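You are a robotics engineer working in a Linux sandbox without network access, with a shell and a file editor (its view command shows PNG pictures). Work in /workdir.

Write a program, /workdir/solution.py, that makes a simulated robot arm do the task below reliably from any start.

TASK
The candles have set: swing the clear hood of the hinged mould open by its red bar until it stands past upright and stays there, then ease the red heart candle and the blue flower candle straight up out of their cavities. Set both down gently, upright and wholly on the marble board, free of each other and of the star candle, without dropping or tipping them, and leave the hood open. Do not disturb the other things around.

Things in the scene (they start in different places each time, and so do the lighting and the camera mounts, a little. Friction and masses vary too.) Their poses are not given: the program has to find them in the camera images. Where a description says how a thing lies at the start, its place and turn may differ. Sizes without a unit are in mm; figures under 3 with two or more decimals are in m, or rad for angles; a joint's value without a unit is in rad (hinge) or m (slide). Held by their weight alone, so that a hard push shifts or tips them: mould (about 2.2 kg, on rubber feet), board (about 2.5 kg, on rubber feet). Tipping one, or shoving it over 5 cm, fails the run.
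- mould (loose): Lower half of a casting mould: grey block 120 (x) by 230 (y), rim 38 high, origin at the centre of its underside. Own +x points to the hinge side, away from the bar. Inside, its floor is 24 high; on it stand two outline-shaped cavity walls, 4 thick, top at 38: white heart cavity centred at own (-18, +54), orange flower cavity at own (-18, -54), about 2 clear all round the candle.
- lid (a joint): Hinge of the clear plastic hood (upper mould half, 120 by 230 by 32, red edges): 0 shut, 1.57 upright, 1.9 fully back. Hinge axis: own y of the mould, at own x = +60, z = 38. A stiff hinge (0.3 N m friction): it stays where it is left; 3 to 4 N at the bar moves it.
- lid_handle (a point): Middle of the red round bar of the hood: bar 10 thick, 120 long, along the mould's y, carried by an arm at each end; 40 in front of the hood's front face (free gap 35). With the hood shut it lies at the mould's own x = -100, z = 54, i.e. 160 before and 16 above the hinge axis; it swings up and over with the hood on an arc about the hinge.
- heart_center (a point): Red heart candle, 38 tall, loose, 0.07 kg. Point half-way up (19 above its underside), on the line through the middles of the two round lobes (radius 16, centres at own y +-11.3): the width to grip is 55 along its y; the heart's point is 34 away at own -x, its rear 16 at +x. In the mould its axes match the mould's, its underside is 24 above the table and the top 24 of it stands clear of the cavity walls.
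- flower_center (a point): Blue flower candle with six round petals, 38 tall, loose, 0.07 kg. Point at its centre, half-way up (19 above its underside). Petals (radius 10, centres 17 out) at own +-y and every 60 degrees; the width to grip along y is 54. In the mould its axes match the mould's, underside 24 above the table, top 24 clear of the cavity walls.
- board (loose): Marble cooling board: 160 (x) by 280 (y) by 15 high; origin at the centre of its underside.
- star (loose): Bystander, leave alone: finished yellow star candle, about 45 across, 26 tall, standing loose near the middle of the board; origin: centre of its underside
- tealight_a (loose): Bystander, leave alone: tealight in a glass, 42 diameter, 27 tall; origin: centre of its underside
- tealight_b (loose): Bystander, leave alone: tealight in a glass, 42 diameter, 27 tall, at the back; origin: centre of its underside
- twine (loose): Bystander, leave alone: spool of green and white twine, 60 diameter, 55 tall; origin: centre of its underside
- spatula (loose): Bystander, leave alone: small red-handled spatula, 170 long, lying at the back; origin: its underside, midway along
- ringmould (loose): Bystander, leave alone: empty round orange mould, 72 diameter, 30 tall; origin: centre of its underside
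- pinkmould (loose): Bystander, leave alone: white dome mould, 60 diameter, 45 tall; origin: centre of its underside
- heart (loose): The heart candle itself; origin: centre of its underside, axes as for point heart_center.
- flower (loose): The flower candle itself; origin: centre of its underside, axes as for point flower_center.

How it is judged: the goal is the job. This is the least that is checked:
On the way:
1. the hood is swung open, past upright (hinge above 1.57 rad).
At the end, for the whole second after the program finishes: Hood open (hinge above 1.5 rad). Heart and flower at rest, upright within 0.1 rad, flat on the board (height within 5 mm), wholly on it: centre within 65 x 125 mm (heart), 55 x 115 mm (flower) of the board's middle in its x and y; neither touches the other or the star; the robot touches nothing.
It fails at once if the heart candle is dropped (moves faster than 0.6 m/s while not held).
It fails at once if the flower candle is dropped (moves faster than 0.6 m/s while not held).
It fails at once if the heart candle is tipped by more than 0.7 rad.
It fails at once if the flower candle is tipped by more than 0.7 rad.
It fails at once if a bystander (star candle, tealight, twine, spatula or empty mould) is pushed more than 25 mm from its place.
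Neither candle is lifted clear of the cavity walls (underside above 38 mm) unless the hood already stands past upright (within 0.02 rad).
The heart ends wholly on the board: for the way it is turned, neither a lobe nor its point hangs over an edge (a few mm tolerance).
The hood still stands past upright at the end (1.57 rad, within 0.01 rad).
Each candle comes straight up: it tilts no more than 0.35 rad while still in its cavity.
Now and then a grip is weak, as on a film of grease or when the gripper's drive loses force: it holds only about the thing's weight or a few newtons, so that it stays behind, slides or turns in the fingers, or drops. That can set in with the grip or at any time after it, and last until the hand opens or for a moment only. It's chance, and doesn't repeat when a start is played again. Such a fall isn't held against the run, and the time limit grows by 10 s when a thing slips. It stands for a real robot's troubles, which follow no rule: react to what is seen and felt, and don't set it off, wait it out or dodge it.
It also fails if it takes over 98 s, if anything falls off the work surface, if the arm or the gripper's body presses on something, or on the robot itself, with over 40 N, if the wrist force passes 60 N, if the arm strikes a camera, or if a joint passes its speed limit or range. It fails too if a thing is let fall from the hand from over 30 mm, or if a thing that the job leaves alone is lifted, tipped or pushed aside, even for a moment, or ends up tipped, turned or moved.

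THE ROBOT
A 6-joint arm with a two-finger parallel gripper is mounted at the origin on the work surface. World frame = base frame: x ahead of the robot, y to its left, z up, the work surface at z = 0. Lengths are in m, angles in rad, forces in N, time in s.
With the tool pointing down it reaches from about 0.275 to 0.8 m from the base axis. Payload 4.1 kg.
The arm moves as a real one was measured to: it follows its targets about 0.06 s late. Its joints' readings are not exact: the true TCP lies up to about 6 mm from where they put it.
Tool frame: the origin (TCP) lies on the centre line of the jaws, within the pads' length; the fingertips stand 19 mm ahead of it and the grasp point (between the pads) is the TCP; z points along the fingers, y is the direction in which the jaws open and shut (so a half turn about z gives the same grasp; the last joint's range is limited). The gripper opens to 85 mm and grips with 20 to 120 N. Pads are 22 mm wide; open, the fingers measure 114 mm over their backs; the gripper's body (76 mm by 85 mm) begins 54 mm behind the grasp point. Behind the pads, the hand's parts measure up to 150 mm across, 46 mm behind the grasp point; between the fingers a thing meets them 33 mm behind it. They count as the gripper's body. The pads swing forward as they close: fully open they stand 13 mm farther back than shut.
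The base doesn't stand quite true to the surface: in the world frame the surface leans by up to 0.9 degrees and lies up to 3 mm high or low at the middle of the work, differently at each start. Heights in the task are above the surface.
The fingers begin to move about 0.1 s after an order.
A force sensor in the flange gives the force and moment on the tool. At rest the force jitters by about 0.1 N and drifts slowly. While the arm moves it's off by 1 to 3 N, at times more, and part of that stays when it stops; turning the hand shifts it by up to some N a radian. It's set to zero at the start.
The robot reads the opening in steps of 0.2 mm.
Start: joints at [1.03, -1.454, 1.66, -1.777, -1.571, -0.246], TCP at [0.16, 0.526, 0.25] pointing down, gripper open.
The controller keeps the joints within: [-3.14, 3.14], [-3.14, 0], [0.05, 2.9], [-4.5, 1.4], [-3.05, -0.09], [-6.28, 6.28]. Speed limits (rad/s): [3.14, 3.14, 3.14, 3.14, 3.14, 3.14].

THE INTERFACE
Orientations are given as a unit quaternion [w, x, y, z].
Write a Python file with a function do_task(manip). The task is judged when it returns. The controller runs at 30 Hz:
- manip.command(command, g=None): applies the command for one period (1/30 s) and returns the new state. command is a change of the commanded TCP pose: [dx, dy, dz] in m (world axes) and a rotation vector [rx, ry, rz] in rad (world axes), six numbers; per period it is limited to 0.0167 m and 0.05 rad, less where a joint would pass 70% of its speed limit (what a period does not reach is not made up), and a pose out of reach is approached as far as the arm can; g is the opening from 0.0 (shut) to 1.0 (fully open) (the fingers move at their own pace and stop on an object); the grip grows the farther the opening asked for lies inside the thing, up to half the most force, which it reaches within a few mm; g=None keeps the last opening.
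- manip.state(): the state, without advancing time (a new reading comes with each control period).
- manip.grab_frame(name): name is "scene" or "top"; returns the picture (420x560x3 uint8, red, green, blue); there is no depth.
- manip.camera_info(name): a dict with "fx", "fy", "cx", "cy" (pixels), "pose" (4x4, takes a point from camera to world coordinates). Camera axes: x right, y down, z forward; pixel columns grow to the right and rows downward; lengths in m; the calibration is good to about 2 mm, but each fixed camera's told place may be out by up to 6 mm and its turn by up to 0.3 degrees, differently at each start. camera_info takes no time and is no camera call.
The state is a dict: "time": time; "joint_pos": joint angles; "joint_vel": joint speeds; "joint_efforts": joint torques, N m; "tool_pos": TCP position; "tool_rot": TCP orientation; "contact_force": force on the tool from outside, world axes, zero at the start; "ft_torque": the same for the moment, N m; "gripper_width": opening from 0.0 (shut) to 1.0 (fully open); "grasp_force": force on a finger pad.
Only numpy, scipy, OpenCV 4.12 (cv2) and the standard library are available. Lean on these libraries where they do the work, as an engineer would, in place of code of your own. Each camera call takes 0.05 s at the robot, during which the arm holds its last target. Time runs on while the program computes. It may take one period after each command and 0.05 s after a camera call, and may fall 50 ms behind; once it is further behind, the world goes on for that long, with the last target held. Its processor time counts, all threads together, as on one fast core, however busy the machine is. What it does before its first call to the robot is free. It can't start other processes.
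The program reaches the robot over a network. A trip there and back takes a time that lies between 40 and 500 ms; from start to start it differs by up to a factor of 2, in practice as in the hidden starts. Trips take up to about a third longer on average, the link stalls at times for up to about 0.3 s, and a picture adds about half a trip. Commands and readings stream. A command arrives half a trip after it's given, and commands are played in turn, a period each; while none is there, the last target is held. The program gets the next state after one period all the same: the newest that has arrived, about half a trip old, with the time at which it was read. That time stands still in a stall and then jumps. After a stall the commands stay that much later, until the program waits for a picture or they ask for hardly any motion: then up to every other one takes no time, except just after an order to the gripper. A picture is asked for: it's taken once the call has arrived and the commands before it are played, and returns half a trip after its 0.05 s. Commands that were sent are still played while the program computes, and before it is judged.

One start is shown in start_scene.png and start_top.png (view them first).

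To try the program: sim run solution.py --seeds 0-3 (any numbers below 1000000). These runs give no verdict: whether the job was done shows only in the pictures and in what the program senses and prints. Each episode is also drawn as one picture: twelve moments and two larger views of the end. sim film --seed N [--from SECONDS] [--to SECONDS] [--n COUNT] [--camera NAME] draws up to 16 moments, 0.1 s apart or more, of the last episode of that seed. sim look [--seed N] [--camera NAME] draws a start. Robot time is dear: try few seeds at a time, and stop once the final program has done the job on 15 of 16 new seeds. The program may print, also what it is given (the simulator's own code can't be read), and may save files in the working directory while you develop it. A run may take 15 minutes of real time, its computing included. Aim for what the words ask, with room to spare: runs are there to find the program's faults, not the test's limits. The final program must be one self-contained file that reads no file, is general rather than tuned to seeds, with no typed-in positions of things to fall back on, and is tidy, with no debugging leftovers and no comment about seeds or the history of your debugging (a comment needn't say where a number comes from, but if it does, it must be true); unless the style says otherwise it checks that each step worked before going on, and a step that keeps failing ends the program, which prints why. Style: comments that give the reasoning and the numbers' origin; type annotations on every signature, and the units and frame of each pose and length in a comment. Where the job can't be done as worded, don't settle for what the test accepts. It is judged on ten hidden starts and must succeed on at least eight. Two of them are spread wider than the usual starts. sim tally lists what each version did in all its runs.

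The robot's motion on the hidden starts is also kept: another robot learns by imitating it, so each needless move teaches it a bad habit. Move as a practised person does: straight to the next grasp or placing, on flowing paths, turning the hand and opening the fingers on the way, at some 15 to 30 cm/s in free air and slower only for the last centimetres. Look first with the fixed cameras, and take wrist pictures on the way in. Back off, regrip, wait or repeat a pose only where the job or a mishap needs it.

View /workdir/start_scene.png

View /workdir/start_top.png

```bash
cd /workdir; ls -la; sim --help; nproc; python3 -c "import cv2,scipy,numpy;print(cv2.__version__,scipy.__version__,numpy.__version__)"; pip list 2>/dev/null
```

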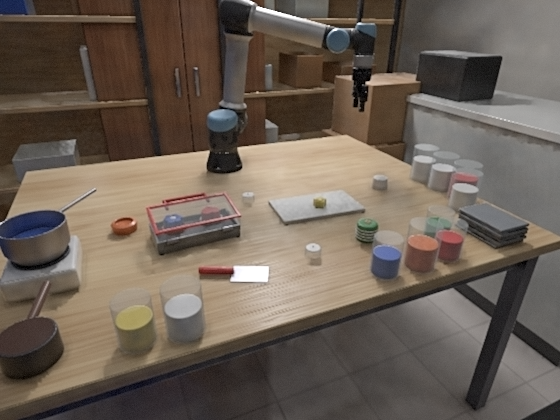

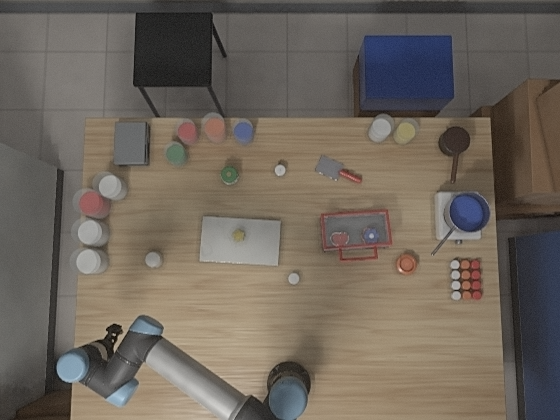

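```text
total 640
drwxr-xr-x  3 agent agent   4096 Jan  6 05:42 .
drwxr-xr-x 23 root  root    4096 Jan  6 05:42 ..
drwxr-xr-x  2 agent agent   4096 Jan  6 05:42 pics
-rw-r--r--  1 agent agent 326836 Jan  1  1970 start_scene.png
-rw-r--r--  1 agent agent 315257 Jan  1  1970 start_top.png
usage: sim [-h] {run,look,film,tally} ...

positional arguments:
  {run,look,film,tally}

options:
  -h, --help            show this help message and exit
4
4.12.0 1.16.1 2.3.5
```

```bash
cd /workdir; sim run --help; sim look --help; sim film --help; ls pics; cat > probe.py <<'E'
import numpy as np, cv2, pickle, time, os
def do_task(manip):
    d={}
    s=manip.state(); print(s)
    for n in ("top","scene"):
        d[n]=[manip.grab_frame(n) for _ in range(2)]; d[n+"_info"]=manip.camera_info(n); print(n,d[n+"_info"], manip.state()["time"])
    for i in range(10):
        print(manip.command([0,0,0,0,0,0])["time"],end=" ")
    os.makedirs("data",exist_ok=True)
    pickle.dump(d,open("data/p%d.pkl"%time.time_ns(),"wb"))
E
sim run probe.py --seeds 0-1; ls data pics
```

```text
usage: sim run [-h] [--seeds SEEDS] [--film] program

positional arguments:
  program

options:
  -h, --help     show this help message and exit
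  --seeds SEEDS
  --film
usage: sim look [-h] [--seed SEED] [--camera CAMERA]

options:
  -h, --help       show this help message and exit
  --seed SEED
  --camera CAMERA
usage: sim film [-h] [--seed SEED] [--from START] [--to STOP] [--n N]
                [--camera CAMERA]

options:
  -h, --help       show this help message and exit
  --seed SEED
  --from START
  --to STOP
  --n N
  --camera CAMERA
seed 0: ran (2.57 s)
  peaks (forces smoothed over 0.04 s; joint_speed as a share of its limit): {'wrist_N': 0.02, 'joint_speed': 0.0}
  printed:
    {'time': 0.0, 'joint_pos': array([ 1.029876, -1.453512,  1.660032, -1.777296, -1.5708  , -0.246156]), 'joint_vel': array([ 0.00174914, -0.00090524, -0.00351045, -0.0011358 , -0.00290276,
           -0.00029534]), 'joint_efforts': array([-2.07605249e-02, -2.82188302e+01, -2.26306081e+01, -2.51326495e+00,
           -8.10861227e-03,  1.80922570e-03]), 'tool_pos': array([0.15979063, 0.52624583, 0.25029665]), 'tool_rot': array([ 5.57887233e-06,  8.03279014e-01,  5.95602909e-01, -8.69160170e-06]), 'contact_force': array([0., 0., 0.]), 'ft_torque': array([-9.06042205e-05, -1.27483033e-03,  7.71158123e-04]), 'grasp_force': 0.0, 'gripper_width': 1.0001405152224825}
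    top {'fx': 499.6041831322527, 'fy': 499.6041831322527, 'cx': 285.39786851866546, 'cy': 207.00187049461329, 'pose': array([[-0.00733125, -0.99129794,  0.13143306,  0.37523096],
           [-0.99994388,  0.00827275,  0.00661878,  0.00196235],
           [-0.0076485 , -0.13137716, -0.99130295,  1.76017011],
           [ 0.        ,  0.        ,  0.        ,  1.        ]])} 0.3667
    scene {'fx': 387.59359563701713, 'fy': 387.59359563701713, 'cx': 284.97957948139236, 'cy': 211.96880745342625, 'pose': array([[ 0.40918971,  0.40116044, -0.81953284,  1.50316805],
           [ 0.91236993, -0.16803733,  0.37328884, -0.39002264],
           [ 0.01203661, -0.90046308, -0.43476588,  0.5675745 ],
           [ 0.        ,  0.        ,  0.        ,  1.        ]])} 0.8167
    0.8583 0.8833 0.925 0.9417 0.9917 1.0083 1.05 1.0833 1.1083 1.1333 
seed 1: ran (2.32 s)
  peaks (forces smoothed over 0.04 s; joint_speed as a share of its limit): {'wrist_N': 0.02, 'joint_speed': 0.0}
  printed:
    {'time': 0.0, 'joint_pos': array([ 1.0299  , -1.453488,  1.660008, -1.77732 , -1.570788, -0.246084]), 'joint_vel': array([-0.00063583,  0.00074519, -0.00304305, -0.0006353 ,  0.00341718,
            0.00250035]), 'joint_efforts': array([-4.06233932e-01, -2.76728502e+01, -2.27111375e+01, -2.53530937e+00,
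           -1.18563670e-02,  4.29194418e-03]), 'tool_pos': array([0.15978375, 0.52626516, 0.25029786]), 'tool_rot': array([-4.54923173e-06,  8.03293308e-01,  5.95583630e-01,  1.07135128e-07]), 'contact_force': array([0., 0., 0.]), 'ft_torque': array([0.01477601, 0.0098501 , 0.00556776]), 'grasp_force': 0.0, 'gripper_width': 1.0001405152224825}
    top {'fx': 499.6041831322527, 'fy': 499.6041831322527, 'cx': 285.39786851866546, 'cy': 207.00187049461329, 'pose': array([[-2.00661914e-02, -9.91932858e-01,  1.25166104e-01,
             3.79383850e-01],
           [-9.99791262e-01,  2.03895652e-02,  1.30288286e-03,
             2.86942498e-02],
           [-3.84445475e-03, -1.25113833e-01, -9.92134945e-01,
             1.78125124e+00],
           [ 0.00000000e+00,  0.00000000e+00,  0.00000000e+00,
             1.00000000e+00]])} 0.2917
    scene {'fx': 387.59359563701713, 'fy': 387.59359563701713, 'cx': 284.97957948139236, 'cy': 211.96880745342625, 'pose': array([[ 0.43034391,  0.36268445, -0.82659791,  1.51231737],
           [ 0.90266069, -0.17007529,  0.39532022, -0.40625214],
           [ 0.00279262, -0.91626109, -0.40057186,  0.51901039],
           [ 0.        ,  0.        ,  0.        ,  1.        ]])} 0.6
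    0.625 0.6667 0.7 0.7167 0.7667 0.8 0.8333 0.8667 0.9 0.9333 
seed 0 drawn, picture: /workdir/pics/film_2_0.png
seed 1 drawn, picture: /workdir/pics/film_2_1.png
2 run
data:
p1799214194586879122.pkl
p1799214194652682009.pkl

pics:
film_2_0.png
film_2_1.png
```

```bash
cd /workdir; for s in 2 3; do sim look --seed $s; done;  sim look --seed 2 --camera top; ls -la pics; python3 -c "
import pickle,glob,cv2,numpy as np
f=sorted(glob.glob('data/*.pkl'))
d=pickle.load(open(f[0],'rb'))
a=cv2.resize(d['top'][0][180:300,180:430],None,fx=6,fy=6,interpolation=cv2.INTER_CUBIC)
b=cv2.resize(d['scene'][0][170:280,130:380],None,fx=6,fy=6,interpolation=cv2.INTER_CUBIC)
cv2.imwrite('z.png',np.vstack([a,b])[...,::-1])
"
```

View /workdir/z.png

View /workdir/pics/film_2_1.png

```text
picture: /workdir/pics/look_1.png
picture: /workdir/pics/look_2.png
picture: /workdir/pics/look_3.png
total 3176
drwxr-xr-x 2 agent agent    4096 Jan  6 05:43 .
drwxr-xr-x 4 agent agent    4096 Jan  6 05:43 ..
-rw-r--r-- 1 agent agent 1116072 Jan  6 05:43 film_2_0.png
-rw-r--r-- 1 agent agent 1142829 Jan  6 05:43 film_2_1.png
-rw-r--r-- 1 agent agent  325968 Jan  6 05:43 look_1.png
-rw-r--r-- 1 agent agent  320866 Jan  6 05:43 look_2.png
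-rw-r--r-- 1 agent agent  325347 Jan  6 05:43 look_3.png
```

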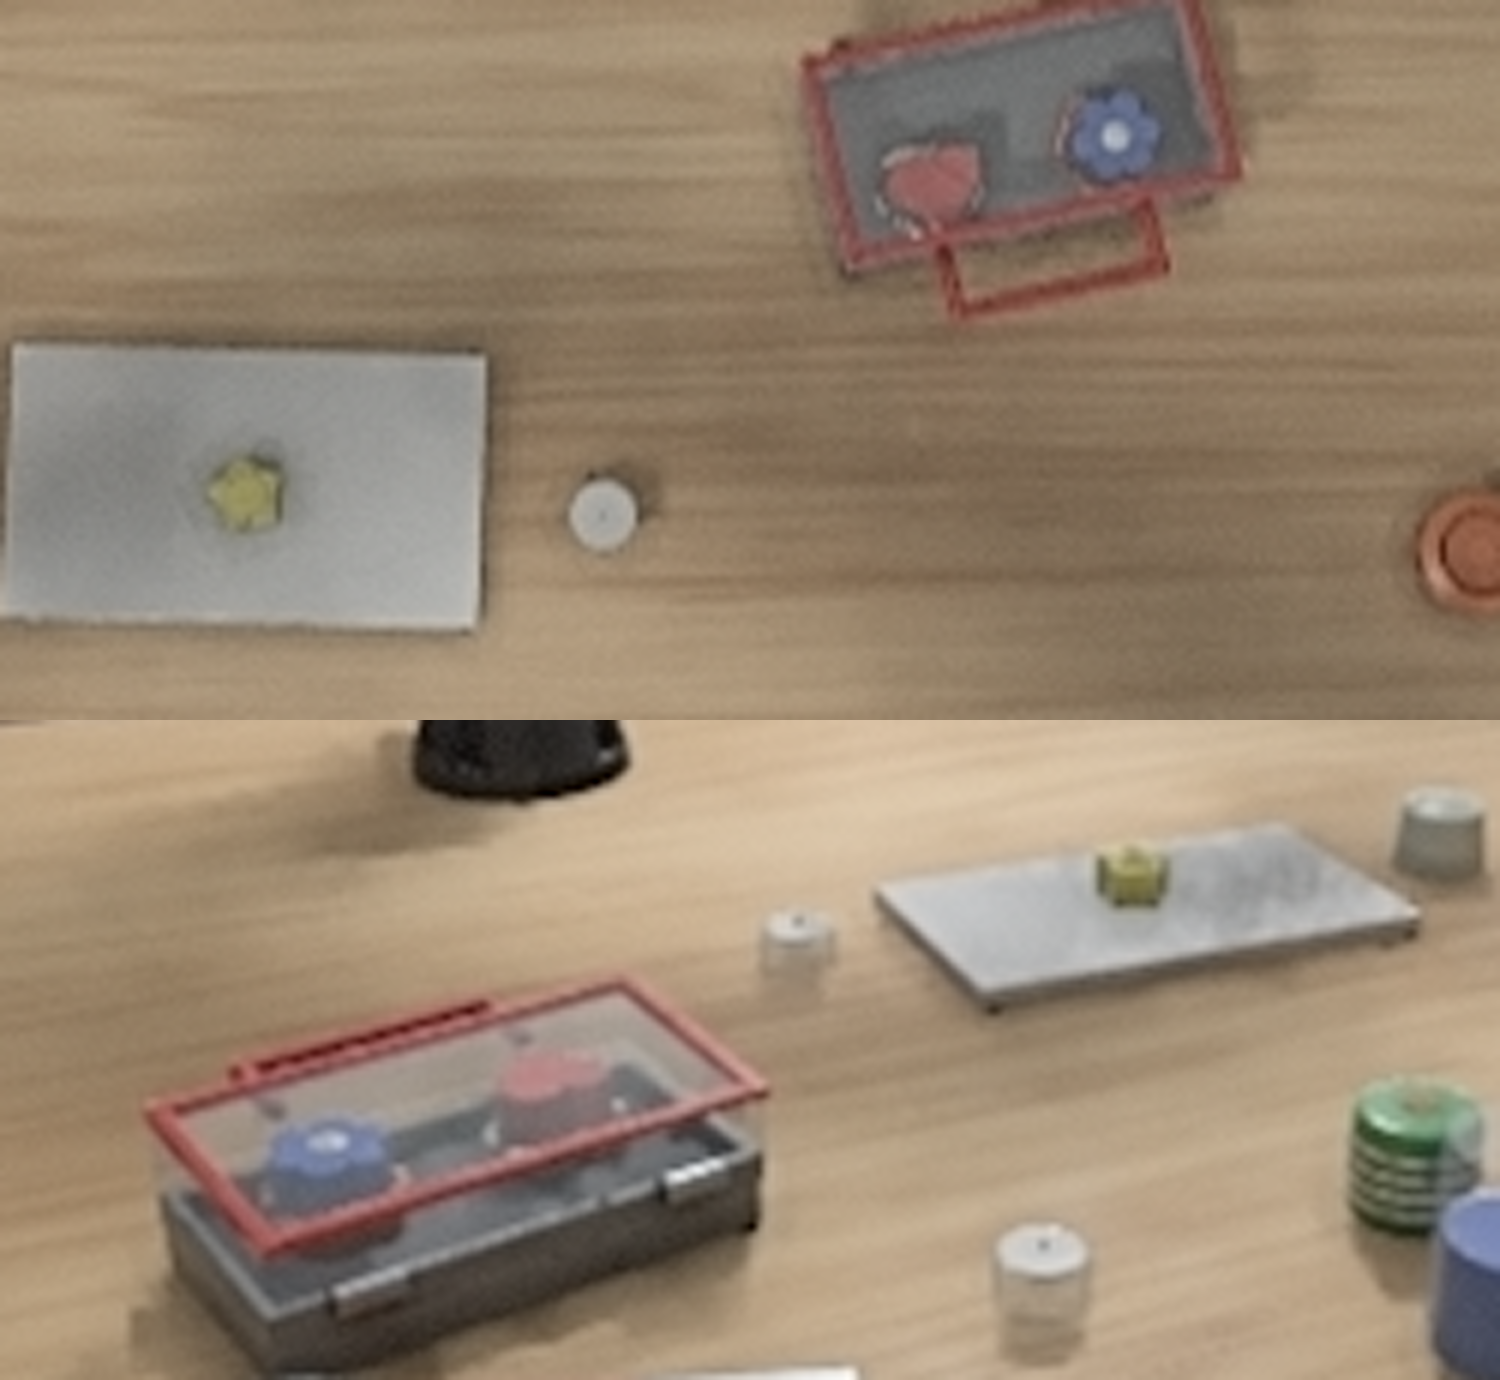

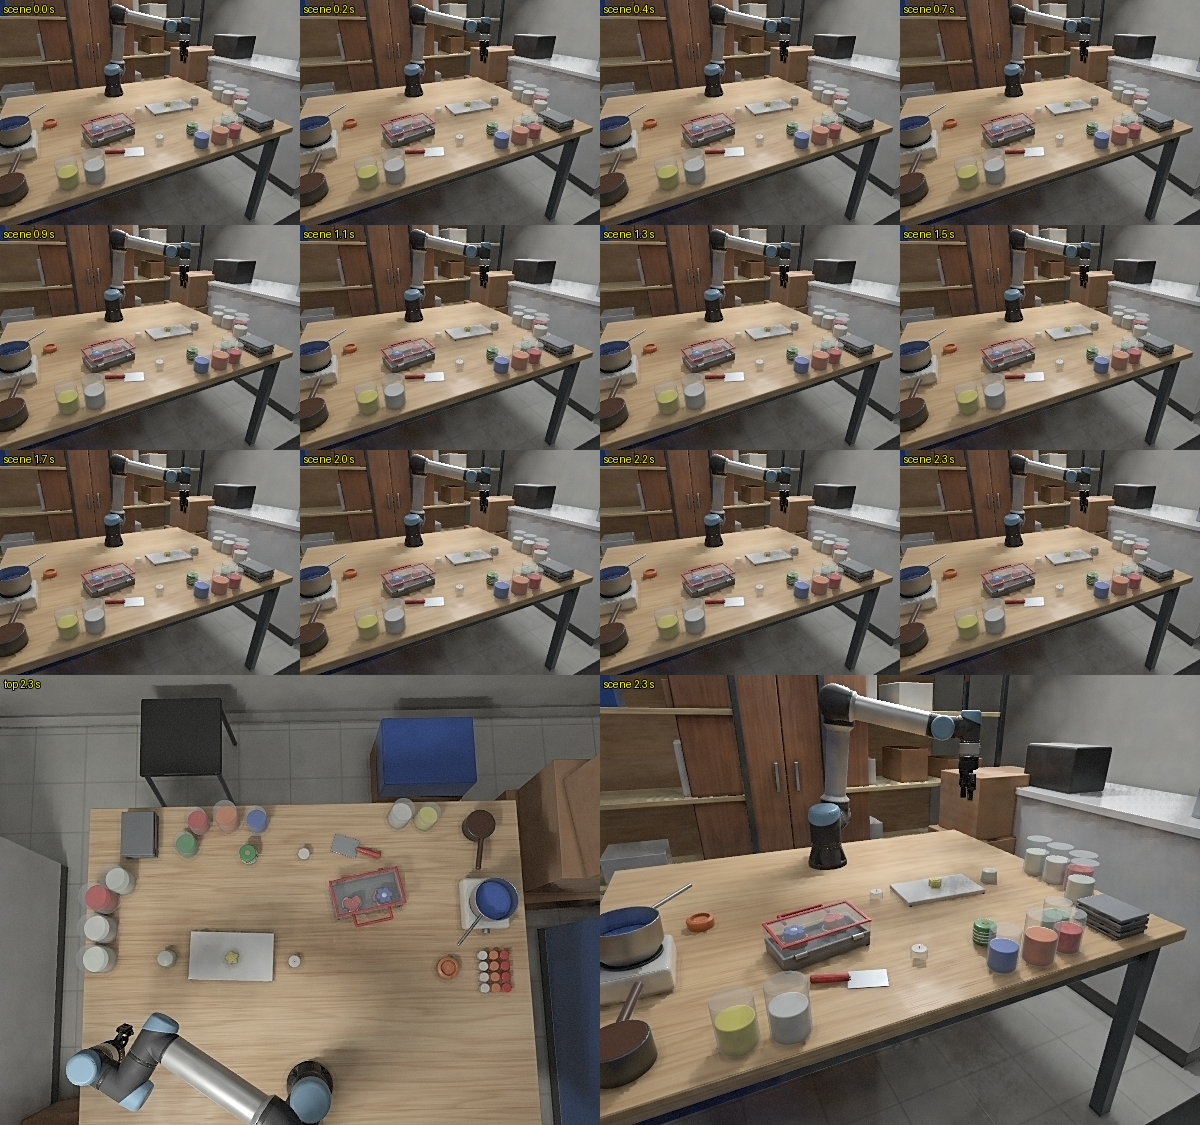

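```bash
cd /workdir; cat > probe.py <<'E'
import numpy as np, cv2, pickle, time, os
def do_task(manip):
    d={}
    for n in ("top","scene"):
        d[n]=[manip.grab_frame(n)]; d[n+"_info"]=manip.camera_info(n)
    print(manip.state()["time"])
    pickle.dump(d,open("data/p%d.pkl"%time.time_ns(),"wb"))
E
for s in 2 3 4 5 6 7 8 9 10 11; do sim run probe.py --seeds $s | grep -A1 -E "printed" | tail -1; done; python3 -c "
import pickle,glob,cv2,numpy as np
f=sorted(glob.glob('data/*.pkl'))
ims=[pickle.load(open(x,'rb'))['top'][0][100:340,60:510] for x in f]
cv2.imwrite('z.png',np.vstack([np.hstack(ims[i:i+3]) for i in range(0,12,3)])[...,::-1])
ims=[pickle.load(open(x,'rb'))['scene'][0][100:340,60:510] for x in f]
cv2.imwrite('z2.png',np.vstack([np.hstack(ims[i:i+3]) for i in range(0,12,3)])[...,::-1])
"
```

View /workdir/z.png

View /workdir/z2.png

```text
    0.4083
    0.35
    0.3333
    0.4917
    0.275
    0.3583
    0.275
    0.2917
    0.35
    0.2917
```

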